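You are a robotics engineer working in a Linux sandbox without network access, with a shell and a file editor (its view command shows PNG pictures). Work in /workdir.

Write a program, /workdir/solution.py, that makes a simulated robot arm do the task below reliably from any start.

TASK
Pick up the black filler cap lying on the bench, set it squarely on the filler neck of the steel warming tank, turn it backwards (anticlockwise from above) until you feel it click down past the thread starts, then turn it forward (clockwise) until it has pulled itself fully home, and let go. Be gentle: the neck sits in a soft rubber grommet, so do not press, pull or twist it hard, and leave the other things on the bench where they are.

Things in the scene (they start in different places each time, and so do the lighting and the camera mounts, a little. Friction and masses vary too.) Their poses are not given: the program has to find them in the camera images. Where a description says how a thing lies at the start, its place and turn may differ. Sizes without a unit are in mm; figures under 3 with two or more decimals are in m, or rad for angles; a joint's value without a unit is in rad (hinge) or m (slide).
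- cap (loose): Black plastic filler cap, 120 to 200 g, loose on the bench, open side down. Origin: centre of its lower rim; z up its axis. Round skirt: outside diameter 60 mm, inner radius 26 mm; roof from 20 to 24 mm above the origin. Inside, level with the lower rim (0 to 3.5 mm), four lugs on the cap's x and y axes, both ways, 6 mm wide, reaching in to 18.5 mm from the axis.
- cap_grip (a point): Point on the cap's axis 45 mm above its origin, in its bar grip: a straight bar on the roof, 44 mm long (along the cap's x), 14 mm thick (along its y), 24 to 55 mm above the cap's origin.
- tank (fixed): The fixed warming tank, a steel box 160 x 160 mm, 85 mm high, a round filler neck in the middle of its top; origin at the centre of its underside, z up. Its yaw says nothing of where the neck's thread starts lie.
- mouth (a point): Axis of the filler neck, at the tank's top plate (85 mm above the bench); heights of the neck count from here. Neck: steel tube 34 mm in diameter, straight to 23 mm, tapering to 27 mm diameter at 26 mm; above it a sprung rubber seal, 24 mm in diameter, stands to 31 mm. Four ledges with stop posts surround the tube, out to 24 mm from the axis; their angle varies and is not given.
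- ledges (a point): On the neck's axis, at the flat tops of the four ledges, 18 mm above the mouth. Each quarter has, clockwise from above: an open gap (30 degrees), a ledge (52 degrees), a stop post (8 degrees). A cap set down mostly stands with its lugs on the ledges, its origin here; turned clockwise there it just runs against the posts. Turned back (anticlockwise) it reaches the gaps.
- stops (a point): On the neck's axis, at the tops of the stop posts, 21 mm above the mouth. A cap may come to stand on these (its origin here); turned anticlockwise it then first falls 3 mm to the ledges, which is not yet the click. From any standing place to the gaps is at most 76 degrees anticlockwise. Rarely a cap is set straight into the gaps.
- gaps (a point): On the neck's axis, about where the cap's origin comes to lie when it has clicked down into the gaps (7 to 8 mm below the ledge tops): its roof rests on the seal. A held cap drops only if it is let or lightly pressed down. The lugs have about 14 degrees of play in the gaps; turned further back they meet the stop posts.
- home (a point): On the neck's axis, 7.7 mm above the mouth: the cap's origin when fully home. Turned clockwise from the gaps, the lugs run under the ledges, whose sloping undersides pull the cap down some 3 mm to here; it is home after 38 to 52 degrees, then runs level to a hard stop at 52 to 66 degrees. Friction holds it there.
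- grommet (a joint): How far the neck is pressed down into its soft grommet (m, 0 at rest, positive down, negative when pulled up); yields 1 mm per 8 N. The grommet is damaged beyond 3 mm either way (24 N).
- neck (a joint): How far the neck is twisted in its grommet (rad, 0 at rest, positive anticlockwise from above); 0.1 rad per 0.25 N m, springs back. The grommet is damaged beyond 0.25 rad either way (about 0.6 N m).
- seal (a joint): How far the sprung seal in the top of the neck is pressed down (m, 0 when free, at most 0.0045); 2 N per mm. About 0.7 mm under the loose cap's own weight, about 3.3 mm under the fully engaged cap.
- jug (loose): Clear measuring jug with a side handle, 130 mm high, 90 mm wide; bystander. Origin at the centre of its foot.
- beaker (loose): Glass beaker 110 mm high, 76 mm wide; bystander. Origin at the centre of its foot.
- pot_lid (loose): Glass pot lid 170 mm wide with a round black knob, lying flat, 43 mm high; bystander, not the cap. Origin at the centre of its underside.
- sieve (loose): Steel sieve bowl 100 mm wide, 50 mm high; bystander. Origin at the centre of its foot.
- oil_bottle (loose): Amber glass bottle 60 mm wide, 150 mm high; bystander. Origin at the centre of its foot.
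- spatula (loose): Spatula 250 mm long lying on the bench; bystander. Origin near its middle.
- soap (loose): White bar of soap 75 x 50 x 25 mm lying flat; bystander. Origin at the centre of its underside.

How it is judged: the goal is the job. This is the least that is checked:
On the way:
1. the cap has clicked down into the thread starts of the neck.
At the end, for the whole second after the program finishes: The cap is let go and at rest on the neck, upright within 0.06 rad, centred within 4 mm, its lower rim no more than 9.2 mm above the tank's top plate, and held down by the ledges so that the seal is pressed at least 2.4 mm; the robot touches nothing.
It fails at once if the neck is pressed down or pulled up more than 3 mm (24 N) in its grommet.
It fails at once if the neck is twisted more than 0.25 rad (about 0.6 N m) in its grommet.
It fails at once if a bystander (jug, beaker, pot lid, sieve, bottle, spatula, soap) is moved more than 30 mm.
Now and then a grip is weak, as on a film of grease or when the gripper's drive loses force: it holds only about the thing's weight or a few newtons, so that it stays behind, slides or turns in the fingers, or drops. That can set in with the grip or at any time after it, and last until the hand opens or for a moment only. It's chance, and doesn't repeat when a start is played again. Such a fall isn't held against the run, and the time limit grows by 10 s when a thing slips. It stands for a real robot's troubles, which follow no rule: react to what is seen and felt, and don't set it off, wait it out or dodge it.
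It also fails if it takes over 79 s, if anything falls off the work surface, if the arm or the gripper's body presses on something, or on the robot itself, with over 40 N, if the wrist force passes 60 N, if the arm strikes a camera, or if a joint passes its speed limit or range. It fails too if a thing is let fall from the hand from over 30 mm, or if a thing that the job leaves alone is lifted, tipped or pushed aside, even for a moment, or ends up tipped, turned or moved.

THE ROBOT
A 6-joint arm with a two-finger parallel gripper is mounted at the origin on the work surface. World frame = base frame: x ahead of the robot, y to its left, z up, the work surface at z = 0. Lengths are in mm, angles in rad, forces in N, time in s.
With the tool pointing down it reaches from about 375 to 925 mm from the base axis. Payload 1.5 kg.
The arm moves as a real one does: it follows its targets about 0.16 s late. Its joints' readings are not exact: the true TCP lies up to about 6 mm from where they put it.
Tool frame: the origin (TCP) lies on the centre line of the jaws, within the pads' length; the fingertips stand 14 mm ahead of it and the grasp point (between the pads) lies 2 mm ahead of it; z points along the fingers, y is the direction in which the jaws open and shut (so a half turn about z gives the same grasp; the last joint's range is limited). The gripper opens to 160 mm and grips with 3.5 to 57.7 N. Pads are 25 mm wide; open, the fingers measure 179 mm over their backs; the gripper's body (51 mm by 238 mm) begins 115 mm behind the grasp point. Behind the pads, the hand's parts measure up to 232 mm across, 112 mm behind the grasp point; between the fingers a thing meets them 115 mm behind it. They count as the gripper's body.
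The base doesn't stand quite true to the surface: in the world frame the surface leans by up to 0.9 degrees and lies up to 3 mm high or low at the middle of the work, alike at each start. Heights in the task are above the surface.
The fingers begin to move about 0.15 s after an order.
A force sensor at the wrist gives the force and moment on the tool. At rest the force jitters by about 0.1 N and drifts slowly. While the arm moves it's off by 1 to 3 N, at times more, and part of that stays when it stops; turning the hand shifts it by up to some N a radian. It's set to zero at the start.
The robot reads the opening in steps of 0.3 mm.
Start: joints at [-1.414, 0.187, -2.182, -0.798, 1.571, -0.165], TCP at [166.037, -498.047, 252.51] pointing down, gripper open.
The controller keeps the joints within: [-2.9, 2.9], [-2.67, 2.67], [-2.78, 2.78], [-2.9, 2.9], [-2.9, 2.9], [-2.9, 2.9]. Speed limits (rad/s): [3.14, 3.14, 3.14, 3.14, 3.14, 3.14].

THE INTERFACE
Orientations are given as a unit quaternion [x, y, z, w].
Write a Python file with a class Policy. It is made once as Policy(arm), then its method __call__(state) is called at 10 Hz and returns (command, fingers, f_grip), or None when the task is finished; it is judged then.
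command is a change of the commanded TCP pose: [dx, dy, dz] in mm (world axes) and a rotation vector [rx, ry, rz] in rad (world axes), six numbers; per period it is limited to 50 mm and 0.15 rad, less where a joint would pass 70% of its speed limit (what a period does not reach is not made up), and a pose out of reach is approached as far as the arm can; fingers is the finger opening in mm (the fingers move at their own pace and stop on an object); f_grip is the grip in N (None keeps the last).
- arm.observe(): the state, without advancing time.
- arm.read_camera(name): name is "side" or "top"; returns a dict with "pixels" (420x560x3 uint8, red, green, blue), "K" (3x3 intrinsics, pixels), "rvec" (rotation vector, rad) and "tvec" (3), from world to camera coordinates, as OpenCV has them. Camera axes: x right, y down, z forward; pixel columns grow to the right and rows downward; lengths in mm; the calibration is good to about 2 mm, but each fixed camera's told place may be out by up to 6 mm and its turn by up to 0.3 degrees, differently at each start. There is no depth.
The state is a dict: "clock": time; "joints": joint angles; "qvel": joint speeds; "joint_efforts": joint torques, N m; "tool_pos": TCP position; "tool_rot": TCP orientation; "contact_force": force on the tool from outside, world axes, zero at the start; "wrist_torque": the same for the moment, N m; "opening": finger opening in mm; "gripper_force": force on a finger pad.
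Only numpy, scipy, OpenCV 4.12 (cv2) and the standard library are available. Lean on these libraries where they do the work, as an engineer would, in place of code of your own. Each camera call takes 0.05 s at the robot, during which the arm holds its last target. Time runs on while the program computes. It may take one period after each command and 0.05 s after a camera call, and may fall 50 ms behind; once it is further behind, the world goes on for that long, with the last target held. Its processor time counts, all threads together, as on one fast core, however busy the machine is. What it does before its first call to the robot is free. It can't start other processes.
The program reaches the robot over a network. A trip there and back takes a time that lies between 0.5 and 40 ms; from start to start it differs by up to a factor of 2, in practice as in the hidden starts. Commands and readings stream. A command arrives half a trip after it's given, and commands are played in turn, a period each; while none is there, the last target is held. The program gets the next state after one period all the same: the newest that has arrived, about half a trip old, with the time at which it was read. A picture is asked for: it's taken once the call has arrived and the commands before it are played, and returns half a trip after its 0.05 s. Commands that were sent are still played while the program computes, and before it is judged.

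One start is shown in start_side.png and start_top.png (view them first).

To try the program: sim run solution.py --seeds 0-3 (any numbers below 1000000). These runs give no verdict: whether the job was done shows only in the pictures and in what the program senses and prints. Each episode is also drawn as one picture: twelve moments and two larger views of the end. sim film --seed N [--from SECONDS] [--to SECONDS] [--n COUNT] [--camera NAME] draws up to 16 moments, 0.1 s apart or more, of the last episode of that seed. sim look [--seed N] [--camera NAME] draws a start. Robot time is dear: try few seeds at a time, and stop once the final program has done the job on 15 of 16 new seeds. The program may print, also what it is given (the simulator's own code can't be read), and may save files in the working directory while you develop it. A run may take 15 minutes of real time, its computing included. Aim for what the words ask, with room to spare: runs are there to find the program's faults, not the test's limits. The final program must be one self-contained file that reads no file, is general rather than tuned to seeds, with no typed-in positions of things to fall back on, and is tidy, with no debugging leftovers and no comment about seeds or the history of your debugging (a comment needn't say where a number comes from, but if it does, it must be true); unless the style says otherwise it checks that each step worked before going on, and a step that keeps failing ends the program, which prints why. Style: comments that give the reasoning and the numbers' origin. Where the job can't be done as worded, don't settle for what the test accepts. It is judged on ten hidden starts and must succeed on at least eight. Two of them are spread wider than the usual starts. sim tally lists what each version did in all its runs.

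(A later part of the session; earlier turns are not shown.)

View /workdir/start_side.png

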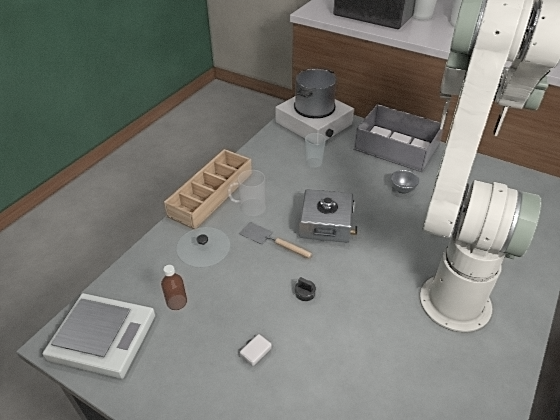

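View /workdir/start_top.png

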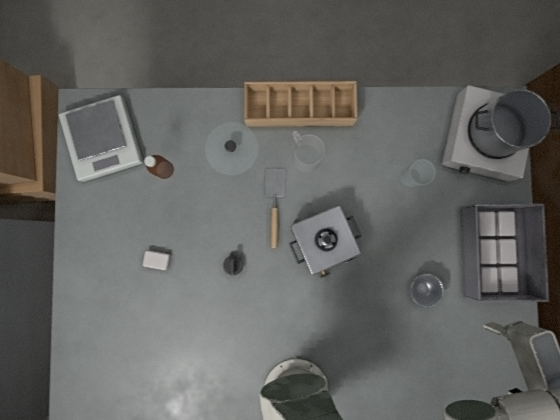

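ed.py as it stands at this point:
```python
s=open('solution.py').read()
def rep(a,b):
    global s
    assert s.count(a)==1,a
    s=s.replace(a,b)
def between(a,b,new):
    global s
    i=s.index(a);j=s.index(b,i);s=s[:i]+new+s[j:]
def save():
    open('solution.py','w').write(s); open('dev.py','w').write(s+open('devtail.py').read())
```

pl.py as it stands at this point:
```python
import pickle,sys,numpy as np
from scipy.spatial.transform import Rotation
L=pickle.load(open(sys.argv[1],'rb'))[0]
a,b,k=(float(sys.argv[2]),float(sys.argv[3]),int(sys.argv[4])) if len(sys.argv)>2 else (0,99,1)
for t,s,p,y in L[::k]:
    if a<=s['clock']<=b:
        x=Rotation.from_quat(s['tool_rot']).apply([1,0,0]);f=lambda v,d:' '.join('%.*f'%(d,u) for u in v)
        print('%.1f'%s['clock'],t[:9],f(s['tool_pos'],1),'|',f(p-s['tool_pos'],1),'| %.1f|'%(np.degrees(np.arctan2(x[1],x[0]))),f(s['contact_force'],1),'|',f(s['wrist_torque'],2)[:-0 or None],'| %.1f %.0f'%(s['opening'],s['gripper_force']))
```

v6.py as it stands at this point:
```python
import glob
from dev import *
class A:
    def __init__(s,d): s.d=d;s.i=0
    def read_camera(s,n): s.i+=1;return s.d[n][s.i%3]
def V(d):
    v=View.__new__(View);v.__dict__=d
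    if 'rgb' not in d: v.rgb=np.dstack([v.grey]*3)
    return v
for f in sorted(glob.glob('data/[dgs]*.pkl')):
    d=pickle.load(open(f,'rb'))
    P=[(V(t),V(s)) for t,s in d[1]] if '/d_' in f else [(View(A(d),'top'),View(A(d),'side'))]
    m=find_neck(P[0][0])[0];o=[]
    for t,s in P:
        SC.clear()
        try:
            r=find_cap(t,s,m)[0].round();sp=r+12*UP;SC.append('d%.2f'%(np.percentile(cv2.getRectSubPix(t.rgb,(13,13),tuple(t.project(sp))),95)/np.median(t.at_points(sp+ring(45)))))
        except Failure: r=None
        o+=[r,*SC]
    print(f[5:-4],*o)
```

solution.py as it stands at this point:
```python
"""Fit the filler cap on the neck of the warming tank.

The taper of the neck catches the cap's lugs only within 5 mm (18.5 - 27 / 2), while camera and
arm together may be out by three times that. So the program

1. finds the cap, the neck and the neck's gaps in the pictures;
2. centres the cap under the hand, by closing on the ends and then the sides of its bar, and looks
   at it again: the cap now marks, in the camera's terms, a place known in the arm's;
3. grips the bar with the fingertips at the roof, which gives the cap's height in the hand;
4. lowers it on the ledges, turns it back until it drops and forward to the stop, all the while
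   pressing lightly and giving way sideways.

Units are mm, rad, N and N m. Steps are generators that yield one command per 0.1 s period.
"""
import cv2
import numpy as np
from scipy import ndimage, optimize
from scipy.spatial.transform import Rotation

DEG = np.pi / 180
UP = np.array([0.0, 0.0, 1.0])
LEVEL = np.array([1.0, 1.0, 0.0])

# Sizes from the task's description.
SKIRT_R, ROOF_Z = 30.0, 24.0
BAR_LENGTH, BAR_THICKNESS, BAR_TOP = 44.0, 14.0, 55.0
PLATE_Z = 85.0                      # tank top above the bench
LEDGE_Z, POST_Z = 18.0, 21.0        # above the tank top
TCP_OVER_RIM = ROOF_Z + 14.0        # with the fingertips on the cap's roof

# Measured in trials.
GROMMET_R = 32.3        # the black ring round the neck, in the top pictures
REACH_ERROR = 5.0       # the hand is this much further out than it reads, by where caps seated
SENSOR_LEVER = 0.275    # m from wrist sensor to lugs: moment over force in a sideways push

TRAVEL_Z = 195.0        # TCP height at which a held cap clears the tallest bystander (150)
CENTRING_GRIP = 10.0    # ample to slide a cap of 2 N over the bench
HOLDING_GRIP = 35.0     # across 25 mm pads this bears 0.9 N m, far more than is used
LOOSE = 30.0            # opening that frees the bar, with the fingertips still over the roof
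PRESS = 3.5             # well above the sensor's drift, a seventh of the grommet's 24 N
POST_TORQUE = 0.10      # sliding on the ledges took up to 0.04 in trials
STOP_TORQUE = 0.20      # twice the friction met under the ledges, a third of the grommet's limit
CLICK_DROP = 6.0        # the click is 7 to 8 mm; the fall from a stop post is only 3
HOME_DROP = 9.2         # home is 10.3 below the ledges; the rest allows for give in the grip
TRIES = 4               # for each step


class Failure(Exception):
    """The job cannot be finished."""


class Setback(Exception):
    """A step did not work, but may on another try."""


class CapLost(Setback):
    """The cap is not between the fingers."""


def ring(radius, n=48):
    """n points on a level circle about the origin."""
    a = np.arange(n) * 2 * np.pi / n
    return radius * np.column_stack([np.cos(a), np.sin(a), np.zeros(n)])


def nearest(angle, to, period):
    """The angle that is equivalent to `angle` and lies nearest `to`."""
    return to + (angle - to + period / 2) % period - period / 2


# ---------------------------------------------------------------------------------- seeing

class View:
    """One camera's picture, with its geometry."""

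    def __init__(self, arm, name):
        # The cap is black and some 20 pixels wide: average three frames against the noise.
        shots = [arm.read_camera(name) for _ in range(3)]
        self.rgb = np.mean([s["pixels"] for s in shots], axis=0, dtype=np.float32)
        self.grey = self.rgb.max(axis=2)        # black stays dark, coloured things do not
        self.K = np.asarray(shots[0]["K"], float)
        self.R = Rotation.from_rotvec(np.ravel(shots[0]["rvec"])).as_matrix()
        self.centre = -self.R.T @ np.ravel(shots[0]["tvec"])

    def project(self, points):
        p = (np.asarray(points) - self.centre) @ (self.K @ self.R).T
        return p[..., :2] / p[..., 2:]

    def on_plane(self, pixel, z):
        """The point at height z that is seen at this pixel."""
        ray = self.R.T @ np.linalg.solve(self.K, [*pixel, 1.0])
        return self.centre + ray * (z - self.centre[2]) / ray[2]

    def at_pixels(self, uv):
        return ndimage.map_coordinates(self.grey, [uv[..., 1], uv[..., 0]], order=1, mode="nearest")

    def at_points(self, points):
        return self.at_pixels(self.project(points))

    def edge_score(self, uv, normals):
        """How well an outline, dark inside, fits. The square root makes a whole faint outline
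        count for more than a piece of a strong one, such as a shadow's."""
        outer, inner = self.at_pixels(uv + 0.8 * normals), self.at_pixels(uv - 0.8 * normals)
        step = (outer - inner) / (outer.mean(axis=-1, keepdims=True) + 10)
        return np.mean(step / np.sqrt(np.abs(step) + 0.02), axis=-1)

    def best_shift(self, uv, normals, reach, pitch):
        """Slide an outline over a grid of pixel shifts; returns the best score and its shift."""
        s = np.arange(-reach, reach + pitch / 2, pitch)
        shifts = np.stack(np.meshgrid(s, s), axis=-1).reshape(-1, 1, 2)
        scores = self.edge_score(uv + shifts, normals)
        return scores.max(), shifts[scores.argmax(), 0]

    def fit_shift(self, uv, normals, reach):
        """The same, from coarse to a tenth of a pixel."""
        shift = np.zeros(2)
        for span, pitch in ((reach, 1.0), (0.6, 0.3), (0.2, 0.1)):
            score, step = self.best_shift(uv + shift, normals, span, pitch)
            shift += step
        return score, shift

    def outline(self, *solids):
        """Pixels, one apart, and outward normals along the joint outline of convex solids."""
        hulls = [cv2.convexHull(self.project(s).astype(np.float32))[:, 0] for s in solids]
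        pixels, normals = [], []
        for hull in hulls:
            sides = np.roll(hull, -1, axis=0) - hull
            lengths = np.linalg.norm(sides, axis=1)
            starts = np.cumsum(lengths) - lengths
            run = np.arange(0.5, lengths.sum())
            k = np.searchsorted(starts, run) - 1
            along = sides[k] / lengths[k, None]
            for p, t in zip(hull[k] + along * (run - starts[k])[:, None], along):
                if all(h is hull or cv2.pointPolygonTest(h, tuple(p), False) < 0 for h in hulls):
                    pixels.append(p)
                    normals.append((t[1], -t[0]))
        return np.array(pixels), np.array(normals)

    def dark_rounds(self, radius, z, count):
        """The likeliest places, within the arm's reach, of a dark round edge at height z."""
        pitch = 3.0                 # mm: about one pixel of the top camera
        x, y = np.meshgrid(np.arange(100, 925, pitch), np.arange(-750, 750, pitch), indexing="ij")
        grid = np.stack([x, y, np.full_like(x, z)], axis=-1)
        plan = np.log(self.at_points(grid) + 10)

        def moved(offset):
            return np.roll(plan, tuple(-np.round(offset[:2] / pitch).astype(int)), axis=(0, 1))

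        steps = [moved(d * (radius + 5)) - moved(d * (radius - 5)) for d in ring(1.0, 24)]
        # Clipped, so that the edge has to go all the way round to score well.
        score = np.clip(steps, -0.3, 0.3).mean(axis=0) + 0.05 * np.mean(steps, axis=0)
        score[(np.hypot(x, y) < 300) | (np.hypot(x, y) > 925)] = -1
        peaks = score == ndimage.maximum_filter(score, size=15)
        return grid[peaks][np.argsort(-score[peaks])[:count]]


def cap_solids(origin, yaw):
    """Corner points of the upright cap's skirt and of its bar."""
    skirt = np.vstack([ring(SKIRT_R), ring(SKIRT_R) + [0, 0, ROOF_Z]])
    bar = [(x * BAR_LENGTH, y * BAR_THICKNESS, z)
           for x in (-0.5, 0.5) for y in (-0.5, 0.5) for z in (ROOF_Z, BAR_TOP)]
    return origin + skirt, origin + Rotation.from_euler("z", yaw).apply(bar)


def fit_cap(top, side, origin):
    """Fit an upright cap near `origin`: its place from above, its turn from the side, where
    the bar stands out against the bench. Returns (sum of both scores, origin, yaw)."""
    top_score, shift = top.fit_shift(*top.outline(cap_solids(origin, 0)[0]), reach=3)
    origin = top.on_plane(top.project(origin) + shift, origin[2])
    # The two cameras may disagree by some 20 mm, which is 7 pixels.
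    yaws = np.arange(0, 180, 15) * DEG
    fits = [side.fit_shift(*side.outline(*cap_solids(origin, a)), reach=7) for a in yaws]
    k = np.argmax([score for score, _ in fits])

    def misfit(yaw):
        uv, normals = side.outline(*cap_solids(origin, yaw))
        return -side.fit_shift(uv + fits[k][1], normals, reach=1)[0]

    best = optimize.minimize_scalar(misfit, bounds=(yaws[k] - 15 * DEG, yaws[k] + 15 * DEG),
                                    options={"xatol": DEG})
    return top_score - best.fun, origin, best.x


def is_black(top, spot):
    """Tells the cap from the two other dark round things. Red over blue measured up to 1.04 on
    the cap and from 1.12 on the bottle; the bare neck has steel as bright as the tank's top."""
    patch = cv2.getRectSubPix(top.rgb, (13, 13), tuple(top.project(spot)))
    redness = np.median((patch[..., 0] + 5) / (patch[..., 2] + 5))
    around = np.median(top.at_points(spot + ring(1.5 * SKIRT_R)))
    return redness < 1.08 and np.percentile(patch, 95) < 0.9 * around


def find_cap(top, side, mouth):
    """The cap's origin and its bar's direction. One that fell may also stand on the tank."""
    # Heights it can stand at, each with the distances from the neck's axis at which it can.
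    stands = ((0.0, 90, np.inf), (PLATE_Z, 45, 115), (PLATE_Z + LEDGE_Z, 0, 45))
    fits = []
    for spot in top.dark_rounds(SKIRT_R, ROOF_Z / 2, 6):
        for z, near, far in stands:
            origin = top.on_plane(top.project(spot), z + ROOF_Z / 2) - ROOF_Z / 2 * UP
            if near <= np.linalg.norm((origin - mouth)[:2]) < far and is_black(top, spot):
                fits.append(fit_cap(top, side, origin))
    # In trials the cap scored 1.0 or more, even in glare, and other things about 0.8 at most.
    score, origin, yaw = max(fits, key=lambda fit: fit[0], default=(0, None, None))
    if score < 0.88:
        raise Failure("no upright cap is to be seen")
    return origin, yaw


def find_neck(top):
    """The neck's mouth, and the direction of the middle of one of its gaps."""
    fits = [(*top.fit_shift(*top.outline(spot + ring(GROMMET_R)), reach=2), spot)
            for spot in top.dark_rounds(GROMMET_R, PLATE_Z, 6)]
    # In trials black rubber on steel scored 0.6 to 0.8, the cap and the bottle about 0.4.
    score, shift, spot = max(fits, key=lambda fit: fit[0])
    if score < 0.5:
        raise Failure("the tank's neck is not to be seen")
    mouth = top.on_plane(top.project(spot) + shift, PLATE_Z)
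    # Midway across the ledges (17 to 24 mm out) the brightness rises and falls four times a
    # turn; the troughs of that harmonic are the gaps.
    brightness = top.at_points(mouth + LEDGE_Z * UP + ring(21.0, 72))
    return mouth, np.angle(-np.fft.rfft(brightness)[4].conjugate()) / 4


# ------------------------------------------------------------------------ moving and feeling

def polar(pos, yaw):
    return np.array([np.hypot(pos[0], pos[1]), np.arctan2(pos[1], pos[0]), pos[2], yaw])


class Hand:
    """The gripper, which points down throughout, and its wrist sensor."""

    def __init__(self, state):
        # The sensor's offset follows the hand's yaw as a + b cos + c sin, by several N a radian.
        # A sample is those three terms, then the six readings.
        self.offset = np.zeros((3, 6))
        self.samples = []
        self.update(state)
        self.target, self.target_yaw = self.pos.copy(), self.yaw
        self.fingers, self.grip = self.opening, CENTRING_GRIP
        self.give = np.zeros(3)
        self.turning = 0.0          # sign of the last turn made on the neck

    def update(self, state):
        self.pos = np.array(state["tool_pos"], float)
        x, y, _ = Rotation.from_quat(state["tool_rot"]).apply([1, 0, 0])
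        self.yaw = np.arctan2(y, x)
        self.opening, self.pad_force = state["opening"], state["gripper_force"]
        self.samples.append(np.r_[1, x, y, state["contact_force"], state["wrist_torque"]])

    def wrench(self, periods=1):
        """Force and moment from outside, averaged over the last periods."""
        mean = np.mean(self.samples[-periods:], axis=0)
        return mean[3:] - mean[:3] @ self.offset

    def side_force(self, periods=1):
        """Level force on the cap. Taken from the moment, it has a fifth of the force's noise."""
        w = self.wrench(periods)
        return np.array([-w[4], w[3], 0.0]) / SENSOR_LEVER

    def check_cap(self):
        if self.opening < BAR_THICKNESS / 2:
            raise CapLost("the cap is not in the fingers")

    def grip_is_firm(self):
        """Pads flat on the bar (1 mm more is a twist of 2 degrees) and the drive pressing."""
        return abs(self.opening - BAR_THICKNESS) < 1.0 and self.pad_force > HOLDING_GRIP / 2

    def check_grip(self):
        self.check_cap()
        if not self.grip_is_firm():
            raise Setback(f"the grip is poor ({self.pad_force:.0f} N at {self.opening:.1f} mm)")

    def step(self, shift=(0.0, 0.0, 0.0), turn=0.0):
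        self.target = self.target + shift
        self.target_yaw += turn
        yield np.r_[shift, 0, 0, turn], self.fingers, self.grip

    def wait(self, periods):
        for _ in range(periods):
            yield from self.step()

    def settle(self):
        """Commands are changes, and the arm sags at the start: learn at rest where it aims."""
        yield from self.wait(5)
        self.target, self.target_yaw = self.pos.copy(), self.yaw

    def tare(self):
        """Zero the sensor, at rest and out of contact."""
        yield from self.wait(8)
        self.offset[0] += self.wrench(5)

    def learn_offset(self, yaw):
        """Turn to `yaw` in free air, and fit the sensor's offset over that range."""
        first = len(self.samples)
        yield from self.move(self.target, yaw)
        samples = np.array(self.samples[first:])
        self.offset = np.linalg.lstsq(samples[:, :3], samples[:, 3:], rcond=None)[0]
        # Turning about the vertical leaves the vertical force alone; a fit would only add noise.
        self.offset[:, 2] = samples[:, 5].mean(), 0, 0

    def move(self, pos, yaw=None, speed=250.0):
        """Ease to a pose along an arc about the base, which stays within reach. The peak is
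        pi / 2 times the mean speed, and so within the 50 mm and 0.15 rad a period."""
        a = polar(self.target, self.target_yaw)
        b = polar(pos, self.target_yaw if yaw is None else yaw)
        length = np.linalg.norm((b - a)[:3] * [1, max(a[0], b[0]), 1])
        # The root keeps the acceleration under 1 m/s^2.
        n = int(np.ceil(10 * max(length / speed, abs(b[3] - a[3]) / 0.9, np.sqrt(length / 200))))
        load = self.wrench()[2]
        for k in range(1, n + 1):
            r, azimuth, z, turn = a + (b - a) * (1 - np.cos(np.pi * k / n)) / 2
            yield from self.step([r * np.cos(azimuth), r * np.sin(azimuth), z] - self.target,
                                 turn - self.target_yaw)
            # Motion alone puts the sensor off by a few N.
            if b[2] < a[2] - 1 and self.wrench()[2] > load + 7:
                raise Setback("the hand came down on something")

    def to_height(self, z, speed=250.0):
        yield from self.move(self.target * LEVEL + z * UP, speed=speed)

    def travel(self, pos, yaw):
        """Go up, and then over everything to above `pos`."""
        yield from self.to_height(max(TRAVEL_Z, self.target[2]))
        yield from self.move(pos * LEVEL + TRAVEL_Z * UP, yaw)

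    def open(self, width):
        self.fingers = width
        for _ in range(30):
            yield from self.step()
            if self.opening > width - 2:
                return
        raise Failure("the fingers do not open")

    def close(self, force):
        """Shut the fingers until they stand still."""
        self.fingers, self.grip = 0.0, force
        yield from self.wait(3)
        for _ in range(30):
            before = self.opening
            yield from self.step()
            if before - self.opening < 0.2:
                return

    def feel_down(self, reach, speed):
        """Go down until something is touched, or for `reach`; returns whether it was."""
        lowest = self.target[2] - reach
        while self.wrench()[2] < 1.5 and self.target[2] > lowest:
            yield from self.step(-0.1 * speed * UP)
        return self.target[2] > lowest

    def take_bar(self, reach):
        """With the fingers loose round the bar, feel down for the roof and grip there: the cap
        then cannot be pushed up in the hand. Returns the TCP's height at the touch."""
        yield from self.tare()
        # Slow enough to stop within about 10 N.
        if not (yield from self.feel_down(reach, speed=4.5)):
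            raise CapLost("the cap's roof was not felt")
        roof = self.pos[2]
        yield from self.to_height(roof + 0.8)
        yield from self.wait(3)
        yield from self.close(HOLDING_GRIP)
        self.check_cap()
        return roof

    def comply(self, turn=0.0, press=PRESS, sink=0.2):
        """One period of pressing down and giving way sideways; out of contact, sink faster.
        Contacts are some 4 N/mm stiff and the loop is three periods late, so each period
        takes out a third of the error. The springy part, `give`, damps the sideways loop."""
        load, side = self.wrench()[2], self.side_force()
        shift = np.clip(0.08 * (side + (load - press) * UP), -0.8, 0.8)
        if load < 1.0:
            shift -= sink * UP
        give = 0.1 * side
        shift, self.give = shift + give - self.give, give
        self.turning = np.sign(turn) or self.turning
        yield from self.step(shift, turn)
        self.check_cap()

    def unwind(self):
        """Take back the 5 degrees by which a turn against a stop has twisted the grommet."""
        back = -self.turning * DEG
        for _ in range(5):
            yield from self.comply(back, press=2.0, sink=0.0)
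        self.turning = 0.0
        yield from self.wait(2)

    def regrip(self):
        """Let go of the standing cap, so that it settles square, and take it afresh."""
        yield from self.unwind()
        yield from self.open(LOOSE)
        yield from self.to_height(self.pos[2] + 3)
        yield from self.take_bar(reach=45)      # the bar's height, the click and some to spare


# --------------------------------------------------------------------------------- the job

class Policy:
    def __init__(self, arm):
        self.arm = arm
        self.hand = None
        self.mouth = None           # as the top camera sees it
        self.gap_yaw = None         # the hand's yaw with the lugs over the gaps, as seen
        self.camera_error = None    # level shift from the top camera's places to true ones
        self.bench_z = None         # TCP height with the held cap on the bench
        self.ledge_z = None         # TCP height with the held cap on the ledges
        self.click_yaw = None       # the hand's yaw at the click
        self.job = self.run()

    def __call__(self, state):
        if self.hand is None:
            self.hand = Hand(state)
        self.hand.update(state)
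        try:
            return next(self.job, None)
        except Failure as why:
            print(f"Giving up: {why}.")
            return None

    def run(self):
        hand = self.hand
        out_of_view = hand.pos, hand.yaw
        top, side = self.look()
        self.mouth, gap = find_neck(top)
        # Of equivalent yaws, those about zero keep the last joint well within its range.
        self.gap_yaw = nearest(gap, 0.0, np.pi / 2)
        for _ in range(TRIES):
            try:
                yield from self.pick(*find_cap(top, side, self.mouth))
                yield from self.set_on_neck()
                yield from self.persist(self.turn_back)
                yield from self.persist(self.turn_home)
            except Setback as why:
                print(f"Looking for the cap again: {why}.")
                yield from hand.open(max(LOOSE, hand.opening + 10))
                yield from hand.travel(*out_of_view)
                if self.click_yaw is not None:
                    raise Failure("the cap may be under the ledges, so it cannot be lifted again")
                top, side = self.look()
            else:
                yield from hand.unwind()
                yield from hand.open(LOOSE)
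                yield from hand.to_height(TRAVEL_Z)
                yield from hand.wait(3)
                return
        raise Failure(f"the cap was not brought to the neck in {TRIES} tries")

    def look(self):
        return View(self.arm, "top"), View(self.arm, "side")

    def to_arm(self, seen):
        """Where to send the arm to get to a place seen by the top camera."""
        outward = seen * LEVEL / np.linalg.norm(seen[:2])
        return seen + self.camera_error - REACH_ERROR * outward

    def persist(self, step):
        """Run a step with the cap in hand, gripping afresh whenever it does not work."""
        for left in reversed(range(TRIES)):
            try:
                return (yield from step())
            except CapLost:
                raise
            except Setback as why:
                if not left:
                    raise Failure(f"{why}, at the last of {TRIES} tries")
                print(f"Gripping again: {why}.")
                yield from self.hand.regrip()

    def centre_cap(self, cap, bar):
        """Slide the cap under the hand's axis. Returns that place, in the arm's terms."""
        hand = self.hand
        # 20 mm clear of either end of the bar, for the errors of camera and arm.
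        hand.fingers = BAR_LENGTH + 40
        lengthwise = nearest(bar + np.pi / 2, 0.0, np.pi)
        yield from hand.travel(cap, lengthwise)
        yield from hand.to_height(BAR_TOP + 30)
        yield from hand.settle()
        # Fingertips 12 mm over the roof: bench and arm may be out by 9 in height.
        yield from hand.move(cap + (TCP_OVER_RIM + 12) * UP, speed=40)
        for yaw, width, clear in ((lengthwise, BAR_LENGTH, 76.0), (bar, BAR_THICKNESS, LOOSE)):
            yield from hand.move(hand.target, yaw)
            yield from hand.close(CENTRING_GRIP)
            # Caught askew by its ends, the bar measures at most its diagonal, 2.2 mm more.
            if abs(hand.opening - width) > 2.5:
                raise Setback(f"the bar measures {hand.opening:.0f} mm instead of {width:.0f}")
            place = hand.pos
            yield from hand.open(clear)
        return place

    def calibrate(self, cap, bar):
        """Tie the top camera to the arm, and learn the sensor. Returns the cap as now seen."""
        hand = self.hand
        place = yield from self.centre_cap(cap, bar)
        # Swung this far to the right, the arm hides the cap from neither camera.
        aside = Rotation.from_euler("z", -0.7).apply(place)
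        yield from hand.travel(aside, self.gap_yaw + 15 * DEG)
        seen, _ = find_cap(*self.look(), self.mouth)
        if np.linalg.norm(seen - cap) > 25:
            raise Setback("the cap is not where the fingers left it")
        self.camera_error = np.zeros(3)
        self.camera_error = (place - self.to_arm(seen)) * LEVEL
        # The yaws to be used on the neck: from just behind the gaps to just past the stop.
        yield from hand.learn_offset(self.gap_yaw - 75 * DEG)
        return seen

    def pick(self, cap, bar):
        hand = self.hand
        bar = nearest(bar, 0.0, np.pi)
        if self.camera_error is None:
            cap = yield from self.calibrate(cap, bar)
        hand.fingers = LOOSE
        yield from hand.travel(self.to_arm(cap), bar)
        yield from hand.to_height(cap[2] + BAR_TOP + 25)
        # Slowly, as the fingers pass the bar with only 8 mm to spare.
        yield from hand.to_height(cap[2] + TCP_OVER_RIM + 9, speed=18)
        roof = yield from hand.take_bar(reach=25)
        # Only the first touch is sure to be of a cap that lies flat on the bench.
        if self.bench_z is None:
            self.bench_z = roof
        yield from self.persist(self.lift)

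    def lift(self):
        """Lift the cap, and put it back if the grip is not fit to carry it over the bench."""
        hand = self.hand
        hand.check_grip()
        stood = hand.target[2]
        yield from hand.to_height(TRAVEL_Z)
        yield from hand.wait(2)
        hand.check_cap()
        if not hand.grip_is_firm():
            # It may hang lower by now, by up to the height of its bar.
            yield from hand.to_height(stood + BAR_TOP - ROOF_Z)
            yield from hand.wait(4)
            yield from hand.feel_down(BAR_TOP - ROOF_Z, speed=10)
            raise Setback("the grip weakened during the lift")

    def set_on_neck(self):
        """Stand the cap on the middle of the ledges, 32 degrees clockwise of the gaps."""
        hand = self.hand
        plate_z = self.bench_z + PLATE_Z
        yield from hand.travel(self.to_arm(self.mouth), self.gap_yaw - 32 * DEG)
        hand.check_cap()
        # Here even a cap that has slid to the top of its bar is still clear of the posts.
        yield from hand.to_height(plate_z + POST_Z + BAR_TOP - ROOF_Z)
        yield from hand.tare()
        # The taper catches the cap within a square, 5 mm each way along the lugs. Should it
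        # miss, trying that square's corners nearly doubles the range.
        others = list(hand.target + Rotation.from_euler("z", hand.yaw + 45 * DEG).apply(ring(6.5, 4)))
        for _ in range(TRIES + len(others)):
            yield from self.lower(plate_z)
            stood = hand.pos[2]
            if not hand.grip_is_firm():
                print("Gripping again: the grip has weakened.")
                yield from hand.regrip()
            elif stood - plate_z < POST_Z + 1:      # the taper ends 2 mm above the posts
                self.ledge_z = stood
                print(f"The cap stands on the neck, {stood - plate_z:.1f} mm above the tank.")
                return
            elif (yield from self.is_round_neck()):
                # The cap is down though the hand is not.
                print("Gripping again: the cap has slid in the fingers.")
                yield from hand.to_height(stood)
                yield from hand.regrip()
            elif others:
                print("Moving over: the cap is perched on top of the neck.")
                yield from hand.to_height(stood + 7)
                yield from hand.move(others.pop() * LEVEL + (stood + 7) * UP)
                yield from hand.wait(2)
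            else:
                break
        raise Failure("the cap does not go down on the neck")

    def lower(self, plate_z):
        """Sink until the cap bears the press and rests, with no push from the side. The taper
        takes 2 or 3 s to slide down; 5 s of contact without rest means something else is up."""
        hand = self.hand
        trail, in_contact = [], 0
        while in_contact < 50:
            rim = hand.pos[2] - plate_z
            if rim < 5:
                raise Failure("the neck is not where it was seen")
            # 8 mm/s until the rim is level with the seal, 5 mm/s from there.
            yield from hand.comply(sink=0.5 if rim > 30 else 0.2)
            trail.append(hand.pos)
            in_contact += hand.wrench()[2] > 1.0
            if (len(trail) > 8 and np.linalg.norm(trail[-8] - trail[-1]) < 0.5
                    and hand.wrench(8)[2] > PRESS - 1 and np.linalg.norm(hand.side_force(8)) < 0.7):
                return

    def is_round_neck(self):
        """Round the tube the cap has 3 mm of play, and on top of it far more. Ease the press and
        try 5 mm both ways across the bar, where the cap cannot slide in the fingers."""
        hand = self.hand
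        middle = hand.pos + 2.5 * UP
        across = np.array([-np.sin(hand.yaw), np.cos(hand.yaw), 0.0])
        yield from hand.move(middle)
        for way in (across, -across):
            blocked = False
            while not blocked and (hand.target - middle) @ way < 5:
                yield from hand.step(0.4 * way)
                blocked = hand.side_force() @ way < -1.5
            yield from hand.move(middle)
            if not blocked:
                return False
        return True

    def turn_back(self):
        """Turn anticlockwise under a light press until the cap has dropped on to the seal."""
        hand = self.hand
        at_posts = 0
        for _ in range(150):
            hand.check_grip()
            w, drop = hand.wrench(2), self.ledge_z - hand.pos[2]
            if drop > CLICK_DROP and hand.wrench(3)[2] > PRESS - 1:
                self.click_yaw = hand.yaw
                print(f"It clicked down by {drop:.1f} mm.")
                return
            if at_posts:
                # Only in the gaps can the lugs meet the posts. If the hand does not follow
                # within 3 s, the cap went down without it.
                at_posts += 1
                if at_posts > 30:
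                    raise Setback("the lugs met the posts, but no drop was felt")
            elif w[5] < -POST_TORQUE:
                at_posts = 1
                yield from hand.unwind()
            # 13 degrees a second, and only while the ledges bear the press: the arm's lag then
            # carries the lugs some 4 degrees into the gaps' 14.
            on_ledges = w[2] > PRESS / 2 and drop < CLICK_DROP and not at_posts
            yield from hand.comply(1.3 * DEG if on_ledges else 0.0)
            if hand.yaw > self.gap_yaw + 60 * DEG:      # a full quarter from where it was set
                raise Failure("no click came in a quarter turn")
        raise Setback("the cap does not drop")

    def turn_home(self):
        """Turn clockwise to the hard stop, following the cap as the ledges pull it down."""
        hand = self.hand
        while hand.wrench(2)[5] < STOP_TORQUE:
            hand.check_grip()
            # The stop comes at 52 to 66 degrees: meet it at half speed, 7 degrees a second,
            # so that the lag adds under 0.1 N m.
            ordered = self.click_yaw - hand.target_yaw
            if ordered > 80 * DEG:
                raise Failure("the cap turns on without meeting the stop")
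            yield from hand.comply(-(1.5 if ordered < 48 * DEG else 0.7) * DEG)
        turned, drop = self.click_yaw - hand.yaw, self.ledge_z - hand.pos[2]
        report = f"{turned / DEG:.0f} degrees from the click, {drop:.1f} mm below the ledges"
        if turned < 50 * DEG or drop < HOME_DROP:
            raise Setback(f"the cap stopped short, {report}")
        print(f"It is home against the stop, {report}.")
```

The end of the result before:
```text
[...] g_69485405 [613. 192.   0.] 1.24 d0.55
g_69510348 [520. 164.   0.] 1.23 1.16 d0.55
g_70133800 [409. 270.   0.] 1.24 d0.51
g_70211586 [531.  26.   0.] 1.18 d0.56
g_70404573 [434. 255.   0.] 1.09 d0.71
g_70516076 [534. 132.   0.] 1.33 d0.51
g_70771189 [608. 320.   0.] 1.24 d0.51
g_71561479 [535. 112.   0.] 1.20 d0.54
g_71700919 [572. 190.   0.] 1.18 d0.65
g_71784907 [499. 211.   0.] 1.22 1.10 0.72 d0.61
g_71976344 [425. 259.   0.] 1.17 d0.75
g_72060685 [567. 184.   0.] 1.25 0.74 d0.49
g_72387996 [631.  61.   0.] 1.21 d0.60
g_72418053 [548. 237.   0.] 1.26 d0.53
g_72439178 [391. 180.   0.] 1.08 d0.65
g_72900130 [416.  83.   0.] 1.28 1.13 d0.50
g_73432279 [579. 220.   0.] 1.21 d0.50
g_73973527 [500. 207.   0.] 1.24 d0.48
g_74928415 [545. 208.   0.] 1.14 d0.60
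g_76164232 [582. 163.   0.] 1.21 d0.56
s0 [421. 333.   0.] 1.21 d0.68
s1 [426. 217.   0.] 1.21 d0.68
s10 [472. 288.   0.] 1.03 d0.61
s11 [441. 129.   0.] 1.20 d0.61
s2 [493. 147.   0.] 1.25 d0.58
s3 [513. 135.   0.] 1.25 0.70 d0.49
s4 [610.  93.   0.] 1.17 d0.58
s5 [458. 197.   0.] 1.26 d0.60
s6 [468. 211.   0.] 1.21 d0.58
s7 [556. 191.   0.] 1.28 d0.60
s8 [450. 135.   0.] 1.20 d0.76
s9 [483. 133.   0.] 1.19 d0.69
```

```bash
cd /workdir; python3 - <<'E'
from ed import *
between("def is_black","def find_neck",'''def is_amber(top, spot):
    """Red over blue measured up to 1.04 on the cap, and from 1.12 on the dark, round bottle."""
    patch = top.patch(spot) + 5
    return np.median(patch[..., 0] / patch[..., 2]) > 1.08


def find_cap(top, side, mouth, first_top):
    """The cap's origin and its bar's direction. One that fell may also stand on the tank."""
    fits = []
    for spot in top.dark_rounds(SKIRT_R, ROOF_Z / 2, 6):
        if is_amber(top, spot):
            continue
        # Heights it can stand at, each with the distances from the neck's axis at which it can.
        stands = [(0.0, 90, np.inf)]
        # The bare neck looks much like a cap, so on the tank only what is new there counts.
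        was = first_top.patch(spot)
        if np.abs(top.patch(spot) - was).mean() > 0.25 * was.mean():
            stands += [(PLATE_Z, 45, 115), (PLATE_Z + LEDGE_Z, 0, 45)]
        for z, near, far in stands:
            origin = top.on_plane(top.project(spot), z + ROOF_Z / 2) - ROOF_Z / 2 * UP
            if near <= np.linalg.norm((origin - mouth)[:2]) < far:
                fits.append(fit_cap(top, side, origin))
    # In trials the cap scored 1.0 or more, even in glare, and other things about 0.8 at most.
    score, origin, yaw = max(fits, key=lambda fit: fit[0], default=(0, None, None))
    if score < 0.88:
        raise Failure("the cap is not to be seen")
    return origin, yaw


''')
rep("    def edge_score",'''    def patch(self, point):
        """The colours in a square about a point, small enough to fit within the cap."""
        return cv2.getRectSubPix(self.rgb, (13, 13), tuple(self.project(point)))

    def edge_score''')
rep("        self.mouth = None ","        self.first_top = None       # the top view before anything was moved\n        self.mouth = None ")
rep("        self.mouth, gap = find_neck(top)","        self.first_top = top\n        self.mouth, gap = find_neck(top)")
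rep("find_cap(top, side, self.mouth))","find_cap(top, side, self.mouth, self.first_top))")
rep("self.look(), self.mouth)","self.look(), self.mouth, self.first_top)")
save()
E
sed -i 's/find_cap(t,s,m)/find_cap(t,s,m,P[0][0])/' v6.py; python3 v6.py | awk '{printf "%s; ", $0} END{print ""}' | sed 's/ d0\.[0-9]*//g'
t(){ (cat dev.py; echo "MODE,ARG='$1',$2"; cat inject.py) > inj.py; echo "== $1 $2"; sim run inj.py --seeds $3; }
t aim "[-4,7,0]" 12; t carry 3 14; t carry 260 0
```

```text
d_418_169 [493. 147.   0.] 1.25 1.07 [502. 148.   0.] 1.24 1.06 1.08; d_433_167 [468. 211.   0.] 1.21 [471. 211.   0.] 1.19; d_496_150 [441. 129.   0.] 1.20 0.77 [439. 129.   0.] 1.24 [439. 128.   0.] 1.18 0.84; d_504_128 [421. 333.   0.] 1.21 [431. 336.   0.] 1.20 [622. -32.   0.] 1.01 [621. -46.   0.] 1.00 [623. -46.   0.] 1.00; d_530_129 [556. 191.   0.] 1.28 [561. 189.   0.] 1.28; d_531_160 [472. 288.   0.] 1.03 0.89 [477. 291.   0.] 1.03 0.89; d_533_131 [450. 135.   0.] 1.20 [453. 131.   0.] 1.28; d_547_52 [458. 197.   0.] 1.26 [461. 198.   0.] 1.22; d_556_279 [513. 135.   0.] 1.25 1.00 0.70 [517. 132.   0.] 1.25 1.00; d_564_113 [487. 347.   0.] 1.08 0.71 0.74 0.87 [489. 351.   0.] 1.09 0.73; d_600_113 [610.  93.   0.] 1.17 [613.  95.   0.] 1.24 1.05; d_607_201 [423. 127.   0.] 1.28 0.70 0.93 [422. 123.   0.] 1.30 0.93 [406. 178.   0.] 1.25 0.72 0.93; d_620_193 [608. 254.   0.] 1.25 0.96 0.73 0.80 [611. 259.   0.] 1.23 0.93; d_631_234 [537. 207.   0.] 1.18 0.91 [550. 213.   0.] 1.17 0.92; d_657_175 [483. 133.   0.] 1.19 [494. 136.   0.] 1.24; d_664_222 [547. 255.   0.] 1.06 0.94; g_63397462 [434. 119.   0.] 1.22; g_64842463 [588. 266.   0.] 1.04 0.71; g_65136629 [527.  74.   0.] 1.23; g_65571943 [628. 154.   0.] 1.13 0.76; g_65787662 [488. 156.   0.] 1.22; g_66147987 [414. 221.   0.] 1.11; g_66149807 [429. 244.   0.] 1.09; g_67027885 [436. 137.   0.] 1.21 0.71 0.71; g_67105619 [532. 117.   0.] 1.19 0.71; g_67315724 [496. 280.   0.] 1.28; g_67869668 [523. 135.   0.] 1.22; g_68105493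 [559. 232.   0.] 1.21 0.73; g_68233564 [549. 233.   0.] 1.37; g_68440236 [425. 195.   0.] 1.19 0.71; g_68876100 [441. 173.   0.] 1.18; g_68956597 [579. 331.   0.] 1.28; g_68983382 [560. 171.   0.] 1.19; g_69139958 [533. 216.   0.] 1.08 0.70; g_69244719 [607. 307.   0.] 1.20; g_69424919 [530. 356.   0.] 1.24; g_69485405 [613. 192.   0.] 1.24; g_69510348 [520. 164.   0.] 1.23 0.75; g_70133800 [409. 270.   0.] 1.24; g_70211586 [531.  26.   0.] 1.18; g_70404573 [434. 255.   0.] 1.09; g_70516076 [534. 132.   0.] 1.33; g_70771189 [608. 320.   0.] 1.24; g_71561479 [535. 112.   0.] 1.20; g_71700919 [572. 190.   0.] 1.18 0.77; g_71784907 [499. 211.   0.] 1.22 0.72; g_71976344 [425. 259.   0.] 1.17; g_72060685 [567. 184.   0.] 1.25; g_72387996 [631.  61.   0.] 1.21; g_72418053 [548. 237.   0.] 1.26; g_72439178 [391. 180.   0.] 1.08; g_72900130 [416.  83.   0.] 1.28; g_73432279 [579. 220.   0.] 1.21; g_73973527 [500. 207.   0.] 1.24; g_74928415 [545. 208.   0.] 1.14; g_76164232 [582. 163.   0.] 1.21; s0 [421. 333.   0.] 1.21; s1 [426. 217.   0.] 1.21; s10 [472. 288.   0.] 1.03; s11 [441. 129.   0.] 1.20; s2 [493. 147.   0.] 1.25; s3 [513. 135.   0.] 1.25 0.70; s4 [610.  93.   0.] 1.17; s5 [458. 197.   0.] 1.26; s6 [468. 211.   0.] 1.21; s7 [556. 191.   0.] 1.28; s8 [450. 135.   0.] 1.20; s9 [483. 133.   0.] 1.19; 
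== aim [-4,7,0]
seed 12: ran (54.58 s, 0.28 s of it while the program computed)
  peaks (forces smoothed over 0.04 s; joint_speed as a share of its limit): {'wrist_N': 5.02, 'joint_speed': 0.43}
  printed:
    Moving over: the cap is perched on top of the neck.
    The cap stands on the neck, 17.9 mm above the tank.
    It clicked down by 8.4 mm.
    It is home against the stop, 67 degrees from the click, 10.1 mm below the ledges.
    /workdir/data/d_620_193.pkl | 1.25 0.73 0.80 | 1.23
    aim err [ 0.6 -0.5] Fz -0.5 6.0 Fxy 2.7 Mz -0.04 0.25 fric 0.07 click@-1 bench 33.0
seed 12 drawn, picture: /workdir/pics/film_74_12.png
1 run
== carry 3
seed 14: stopped at 79.00 s: out of time (79.0 s, 0.48 s of it while the program computed)
  peaks (forces smoothed over 0.04 s; joint_speed as a share of its limit): {'wrist_N': 10.4, 'joint_speed': 0.57}
  printed:
    Looking for the cap again: the cap is not in the fingers.
    Looking for the cap again: the cap is not in the fingers.
    Moving over: the cap is perched on top of the neck.
    Moving over: the cap is perched on top of the neck.
    Moving over: the cap is perched on top of the neck.
seed 14 drawn, picture: /workdir/pics/film_75_14.png
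1 run
== carry 260
seed 0: ran (64.48 s, 0.75 s of it while the program computed)
  peaks (forces smoothed over 0.04 s; joint_speed as a share of its limit): {'wrist_N': 27.73, 'joint_speed': 0.43}
  printed:
    Looking for the cap again: the cap is not in the fingers.
    Looking for the cap again: the hand came down on something.
    Looking for the cap again: the hand came down on something.
    Looking for the cap again: the hand came down on something.
    Giving up: the cap was not brought to the neck in 4 tries.
    /workdir/data/d_504_128.pkl | 1.21 | 1.21 | 1.06 | 1.05 | 1.05 |
seed 0 drawn, picture: /workdir/pics/film_76_0.png
1 run
```

```bash
cd /workdir; python3 pl.py data/d_664_222.pkl 26 76 4 | grep -v travel; sim film --seed 14 --from 27 --to 57 --n 16 --camera side
```

View /workdir/pics/film_75_14.png

```text
28.1 set_on_ne 662.6 -224.7 191.7 | 0.3 -0.7 -18.1 | -4.5| -0.3 -0.0 -0.9 | 0.01 0.05 0.02 | 14.0 35
28.5 tare 663.4 -227.0 171.3 | -0.5 1.7 -1.4 | -4.5| -1.4 -1.0 6.2 | -0.42 0.45 -0.02 | 15.9 3
28.9 tare 664.7 -227.3 172.5 | -1.9 1.9 -2.6 | -4.5| -1.7 -0.9 9.7 | -0.20 0.48 -0.01 | 0.3 6
29.3 open 664.9 -227.4 172.5 | -2.0 2.0 -3.4 | -4.5| -0.3 -0.1 0.3 | 0.02 0.07 0.00 | 0.3 6
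36.5 pick 646.7 -232.4 188.6 | 0.0 1.0 -5.8 | 84.3| 0.9 0.2 -9.0 | 0.19 -0.50 0.01 | 29.9 0
36.9 pick 646.5 -231.8 181.2 | 0.2 0.4 -3.6 | 84.4| -0.0 -0.0 -9.2 | 0.22 -0.49 0.00 | 29.9 0
37.3 pick 646.2 -231.6 173.4 | 0.5 0.1 -5.6 | 84.4| 0.2 -0.1 -9.5 | 0.21 -0.48 0.01 | 29.9 0
37.7 pick 646.2 -231.6 162.9 | 0.5 0.1 -5.4 | 84.4| 0.3 0.2 -9.6 | 0.22 -0.47 0.00 | 29.9 0
38.1 pick 646.5 -231.5 153.9 | 0.2 0.1 -3.0 | 84.4| 0.8 0.4 -8.5 | 0.33 -0.48 -0.00 | 29.9 0
38.5 tare 646.3 -231.5 149.5 | 0.4 0.1 0.5 | 84.4| 0.4 0.7 -7.8 | 0.37 -0.44 -0.01 | 29.9 1
38.9 tare 646.3 -231.5 149.3 | 0.4 0.1 0.7 | 84.4| 0.5 0.7 -8.0 | 0.35 -0.47 0.00 | 29.9 1
39.3 feel_down 646.3 -231.5 149.2 | 0.4 0.1 -0.1 | 84.4| 0.3 0.1 0.3 | -0.01 -0.01 0.01 | 29.9 1
39.7 take_bar 646.7 -231.6 148.3 | -0.0 0.2 1.1 | 84.4| 0.3 0.1 2.6 | 0.05 -0.03 -0.00 | 29.9 2
40.1 close 646.4 -231.5 148.3 | 0.3 0.1 1.0 | 84.4| 0.8 0.0 1.5 | -0.03 -0.24 0.00 | 29.9 2
40.5 close 645.8 -232.9 149.0 | 0.9 1.4 0.3 | 84.3| -1.6 -0.9 3.8 | -0.44 0.31 -0.03 | 0.3 8
40.9 open 644.5 -232.0 147.6 | 2.2 0.6 1.7 | 84.3| 0.1 -1.0 -0.3 | -0.25 0.02 0.01 | 22.3 0
47.7 pick 633.1 -243.4 192.2 | 1.1 1.0 -9.2 | 3.4| 1.0 0.3 -1.7 | -0.12 0.04 0.01 | 29.9 0
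48.1 pick 633.9 -243.0 181.9 | 0.3 0.6 -2.4 | 3.5| 1.3 0.4 -1.6 | -0.15 -0.01 0.00 | 29.9 0
48.5 pick 633.8 -242.6 175.7 | 0.5 0.2 -5.2 | 3.5| 1.6 0.4 -1.4 | -0.15 0.01 0.01 | 29.9 0
48.9 pick 633.7 -242.6 165.6 | 0.5 0.1 -5.7 | 3.5| 1.4 0.5 -1.3 | -0.15 0.01 0.02 | 29.9 0
49.3 pick 633.7 -242.6 155.6 | 0.5 0.1 -3.6 | 3.5| 1.6 0.7 -2.1 | -0.15 0.00 0.01 | 29.9 0
49.7 tare 633.7 -242.6 149.8 | 0.5 0.1 0.2 | 3.5| 1.4 0.2 -1.7 | -0.14 0.01 -0.00 | 29.9 0
50.1 tare 633.7 -242.6 149.3 | 0.5 0.2 0.7 | 3.5| 1.3 0.3 -1.5 | -0.15 0.01 0.01 | 29.9 0
50.5 feel_down 633.7 -242.6 149.2 | 0.5 0.1 0.4 | 3.5| 0.1 -0.2 -0.1 | -0.00 0.00 -0.01 | 29.9 0
50.9 feel_down 633.7 -242.5 148.0 | 0.5 0.1 -0.2 | 3.5| -0.1 0.1 -0.3 | -0.00 -0.01 -0.01 | 29.9 0
51.3 feel_down 633.8 -242.5 146.3 | 0.4 0.1 -0.4 | 3.5| -0.0 0.3 0.3 | 0.04 -0.01 -0.01 | 29.9 0
51.7 feel_down 634.0 -242.5 144.7 | 0.2 0.1 -0.6 | 3.5| 0.1 0.6 1.1 | 0.08 -0.04 -0.00 | 29.9 1
52.1 take_bar 634.1 -242.5 144.0 | 0.1 0.1 1.1 | 3.5| 0.4 0.7 2.0 | 0.18 -0.10 -0.01 | 29.9 1
52.5 close 633.0 -242.8 143.9 | 1.2 0.4 1.3 | 3.6| -2.3 -0.1 5.3 | -0.06 0.36 0.04 | 13.7 35
52.9 lift 630.8 -240.5 152.7 | 3.4 -1.9 37.5 | 3.6| -1.5 -0.3 -3.0 | 0.01 0.05 0.00 | 13.7 35
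54.1 set_on_ne 663.1 -226.1 186.4 | -0.2 0.7 -16.4 | -4.4| -0.5 -0.1 -0.2 | -0.03 -0.04 0.00 | 13.7 35
54.5 tare 662.6 -225.8 169.5 | 0.3 0.5 0.4 | -4.5| 0.0 0.1 -0.9 | -0.02 -0.05 0.00 | 13.7 35
54.9 tare 662.6 -225.6 169.4 | 0.3 0.2 0.5 | -4.5| 0.2 -0.1 -1.4 | -0.00 -0.03 -0.01 | 13.7 35
55.3 lower 662.6 -225.6 168.5 | 0.3 0.2 -1.7 | -4.5| -0.3 0.1 -0.2 | -0.01 0.00 0.01 | 13.7 35
55.7 lower 662.4 -225.5 164.9 | 0.5 0.1 -1.1 | -4.5| 0.1 -0.1 0.3 | -0.00 -0.00 0.01 | 13.7 35
56.1 lower 662.7 -225.8 162.7 | -0.5 0.6 -0.2 | -4.5| -2.3 1.1 5.6 | 0.28 0.76 -0.01 | 13.7 35
56.5 lower 661.5 -225.6 161.7 | -0.1 0.5 1.6 | -4.5| -2.3 -0.2 4.2 | -0.02 0.73 0.01 | 13.7 35
56.9 lower 660.7 -224.6 161.9 | 0.4 -0.5 0.9 | -4.5| -0.8 -0.1 1.1 | -0.04 0.21 0.01 | 13.7 35
57.3 lower 660.6 -224.8 161.9 | 0.2 -0.3 -0.3 | -4.5| -0.8 0.3 1.0 | 0.08 0.24 -0.00 | 13.7 35
57.7 lower 660.2 -225.4 161.0 | -0.0 0.4 0.4 | -4.5| -1.2 0.3 3.5 | 0.07 0.51 0.00 | 13.7 35
58.1 lower 659.4 -225.2 160.3 | 0.3 0.3 1.1 | -4.5| -1.8 0.1 3.3 | 0.01 0.47 0.01 | 13.7 35
58.5 lower 658.8 -225.0 160.0 | 0.4 0.0 1.1 | -4.5| -0.9 0.0 2.1 | -0.05 0.31 0.01 | 13.7 35
58.9 lower 658.7 -225.0 160.0 | 0.3 -0.0 0.5 | -4.5| -0.8 0.0 1.8 | -0.01 0.25 0.01 | 13.7 35
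59.3 lower 658.5 -225.0 159.9 | 0.2 0.1 0.1 | -4.5| -0.6 0.2 2.1 | 0.03 0.23 -0.00 | 13.7 35
59.7 lower 658.3 -225.1 158.9 | 0.2 0.2 -0.7 | -4.5| -0.7 0.0 1.7 | 0.06 0.21 0.00 | 13.7 35
60.1 lower 657.9 -225.4 157.8 | -0.1 0.6 0.7 | -4.5| -1.5 0.1 4.9 | 0.09 0.55 -0.00 | 13.7 35
60.5 lower 656.8 -225.0 157.3 | 0.5 0.2 1.5 | -4.5| -1.1 -0.3 3.3 | -0.07 0.40 0.01 | 13.7 35
60.9 lower 656.5 -224.8 157.6 | 0.6 -0.1 0.9 | -4.5| -0.6 -0.5 2.3 | -0.07 0.22 0.01 | 13.7 35
61.3 is_round_ 656.4 -224.9 157.6 | 0.1 0.4 2.5 | -4.5| -0.5 0.2 2.0 | 0.00 0.23 0.01 | 13.7 35
61.7 is_round_ 655.8 -224.6 159.1 | 0.8 1.7 0.9 | -4.5| -0.0 0.1 0.3 | -0.00 0.00 0.00 | 13.7 35
62.1 is_round_ 656.0 -222.5 159.2 | 0.7 1.2 0.9 | -4.5| -0.0 0.2 0.4 | -0.00 -0.00 0.00 | 13.7 35
62.5 is_round_ 656.1 -220.7 159.1 | 0.7 1.0 1.0 | -4.5| 0.3 -0.3 0.3 | -0.00 -0.00 0.01 | 13.7 35
62.9 set_on_ne 656.1 -222.5 159.7 | 0.3 -2.4 4.9 | -4.4| 0.5 0.2 0.5 | 0.00 -0.00 0.00 | 13.7 35
63.3 set_on_ne 662.2 -228.0 165.1 | 4.9 -2.3 -0.5 | -4.5| -0.1 0.3 -0.0 | 0.00 -0.04 -0.00 | 13.7 35
63.7 lower 665.4 -230.8 163.5 | -0.4 1.0 1.6 | -4.5| -6.0 1.3 5.8 | 0.40 1.73 0.02 | 13.7 35
64.1 lower 664.4 -230.3 164.0 | 0.2 0.3 0.8 | -4.5| -1.4 -0.3 1.7 | -0.13 0.47 0.01 | 13.7 35
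64.5 lower 664.1 -230.2 163.9 | 0.1 0.1 0.3 | -4.5| -1.1 -0.4 2.1 | -0.11 0.36 0.01 | 13.7 35
64.9 lower 663.8 -230.2 163.6 | 0.0 0.0 0.2 | -4.5| -1.1 -0.1 2.7 | -0.05 0.29 0.01 | 13.7 35
65.3 lower 663.4 -230.3 163.3 | 0.1 0.1 0.2 | -4.5| -0.8 0.1 3.0 | -0.00 0.29 0.01 | 13.7 35
65.7 lower 663.0 -230.4 162.9 | 0.2 0.2 0.5 | -4.5| -1.2 -0.1 3.2 | 0.01 0.34 0.01 | 13.7 35
66.1 lower 662.4 -230.4 162.5 | 0.3 0.2 1.0 | -4.5| -1.3 -0.4 3.5 | -0.05 0.37 0.01 | 13.7 35
66.5 lower 661.6 -230.4 161.7 | 0.5 0.1 1.5 | -4.5| -1.1 -0.3 2.7 | -0.04 0.49 0.01 | 13.7 35
66.9 lower 661.4 -230.4 162.0 | 0.4 -0.0 0.7 | -4.5| -0.9 -0.4 1.6 | -0.07 0.33 0.01 | 13.7 35
67.3 lower 661.3 -230.4 161.9 | 0.1 0.0 0.2 | -4.5| -0.7 -0.1 1.7 | 0.01 0.31 0.01 | 13.7 35
67.7 lower 660.9 -230.5 161.7 | 0.1 0.1 -0.1 | -4.5| -0.7 -0.1 1.8 | 0.01 0.28 0.01 | 13.7 35
68.1 lower 660.4 -230.7 160.8 | 0.1 0.3 0.5 | -4.5| -1.2 -0.1 2.8 | -0.03 0.45 -0.00 | 13.7 35
68.5 is_round_ 659.8 -230.7 160.3 | 0.0 0.0 2.5 | -4.5| -1.0 0.0 2.5 | -0.06 0.43 0.02 | 13.7 35
68.9 is_round_ 659.3 -230.3 161.5 | 0.6 1.2 1.3 | -4.5| 0.0 -0.3 0.2 | -0.02 -0.00 -0.01 | 13.7 35
69.3 is_round_ 659.3 -228.9 161.9 | 0.7 1.4 0.9 | -4.5| -0.2 -0.3 0.2 | -0.01 0.01 -0.00 | 13.7 35
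69.7 is_round_ 659.3 -226.9 161.8 | 0.8 1.0 1.0 | -4.5| 0.1 -0.2 0.2 | 0.01 -0.02 0.00 | 13.7 35
70.1 set_on_ne 659.5 -226.1 161.9 | 0.3 -4.6 3.1 | -4.4| 0.1 0.2 0.3 | 0.03 0.00 0.02 | 13.7 35
70.5 set_on_ne 659.4 -230.6 166.7 | -1.4 1.0 0.6 | -4.5| 0.4 0.2 0.3 | 0.00 -0.01 -0.01 | 13.7 35
70.9 lower 657.6 -229.8 166.5 | 0.5 0.2 -1.5 | -4.5| 0.1 -0.2 0.0 | 0.01 -0.00 0.01 | 13.7 35
71.3 lower 657.6 -229.7 163.1 | 0.5 0.2 -1.2 | -4.5| -0.0 -0.1 0.3 | 0.00 -0.00 -0.00 | 13.7 35
71.7 lower 657.6 -229.7 160.0 | 0.5 0.2 -1.1 | -4.5| 0.4 0.1 0.6 | 0.01 -0.01 0.01 | 13.7 35
72.1 lower 657.7 -229.9 157.9 | -0.2 0.6 0.1 | -4.5| -1.7 0.7 4.1 | 0.21 0.61 0.01 | 13.7 35
72.5 lower 656.8 -229.7 157.1 | -0.0 0.3 1.2 | -4.5| -1.7 -0.6 4.9 | -0.02 0.56 0.02 | 13.7 35
72.9 lower 655.9 -229.4 157.1 | 0.5 -0.1 1.2 | -4.5| -0.5 -0.5 2.2 | -0.09 0.27 0.01 | 13.7 35
73.3 lower 655.8 -229.4 157.1 | 0.4 -0.1 0.7 | -4.5| -0.5 -0.1 1.9 | -0.00 0.27 0.01 | 13.7 35
73.7 lower 655.7 -229.5 157.1 | 0.2 0.0 0.3 | -4.5| -0.4 0.5 2.3 | 0.07 0.25 0.00 | 13.7 35
74.1 lower 655.4 -229.6 156.9 | 0.2 0.2 0.1 | -4.5| -0.3 0.1 2.5 | 0.06 0.24 0.00 | 13.7 35
74.5 lower 654.9 -229.6 156.2 | 0.2 0.3 0.6 | -4.5| -1.1 0.2 3.2 | 0.05 0.42 0.01 | 13.7 35
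74.9 lower 654.4 -229.6 155.8 | 0.3 0.3 1.0 | -4.5| -1.0 -0.1 3.5 | -0.02 0.39 0.01 | 13.7 35
75.3 lower 653.8 -229.5 155.6 | 0.5 0.1 1.2 | -4.5| -0.7 -0.3 2.9 | -0.08 0.33 0.00 | 13.7 35
75.7 lower 653.6 -229.4 155.7 | 0.4 -0.0 0.7 | -4.5| -0.7 -0.2 2.2 | -0.06 0.23 0.01 | 13.7 35
picture: /workdir/pics/part_0_14.png
```

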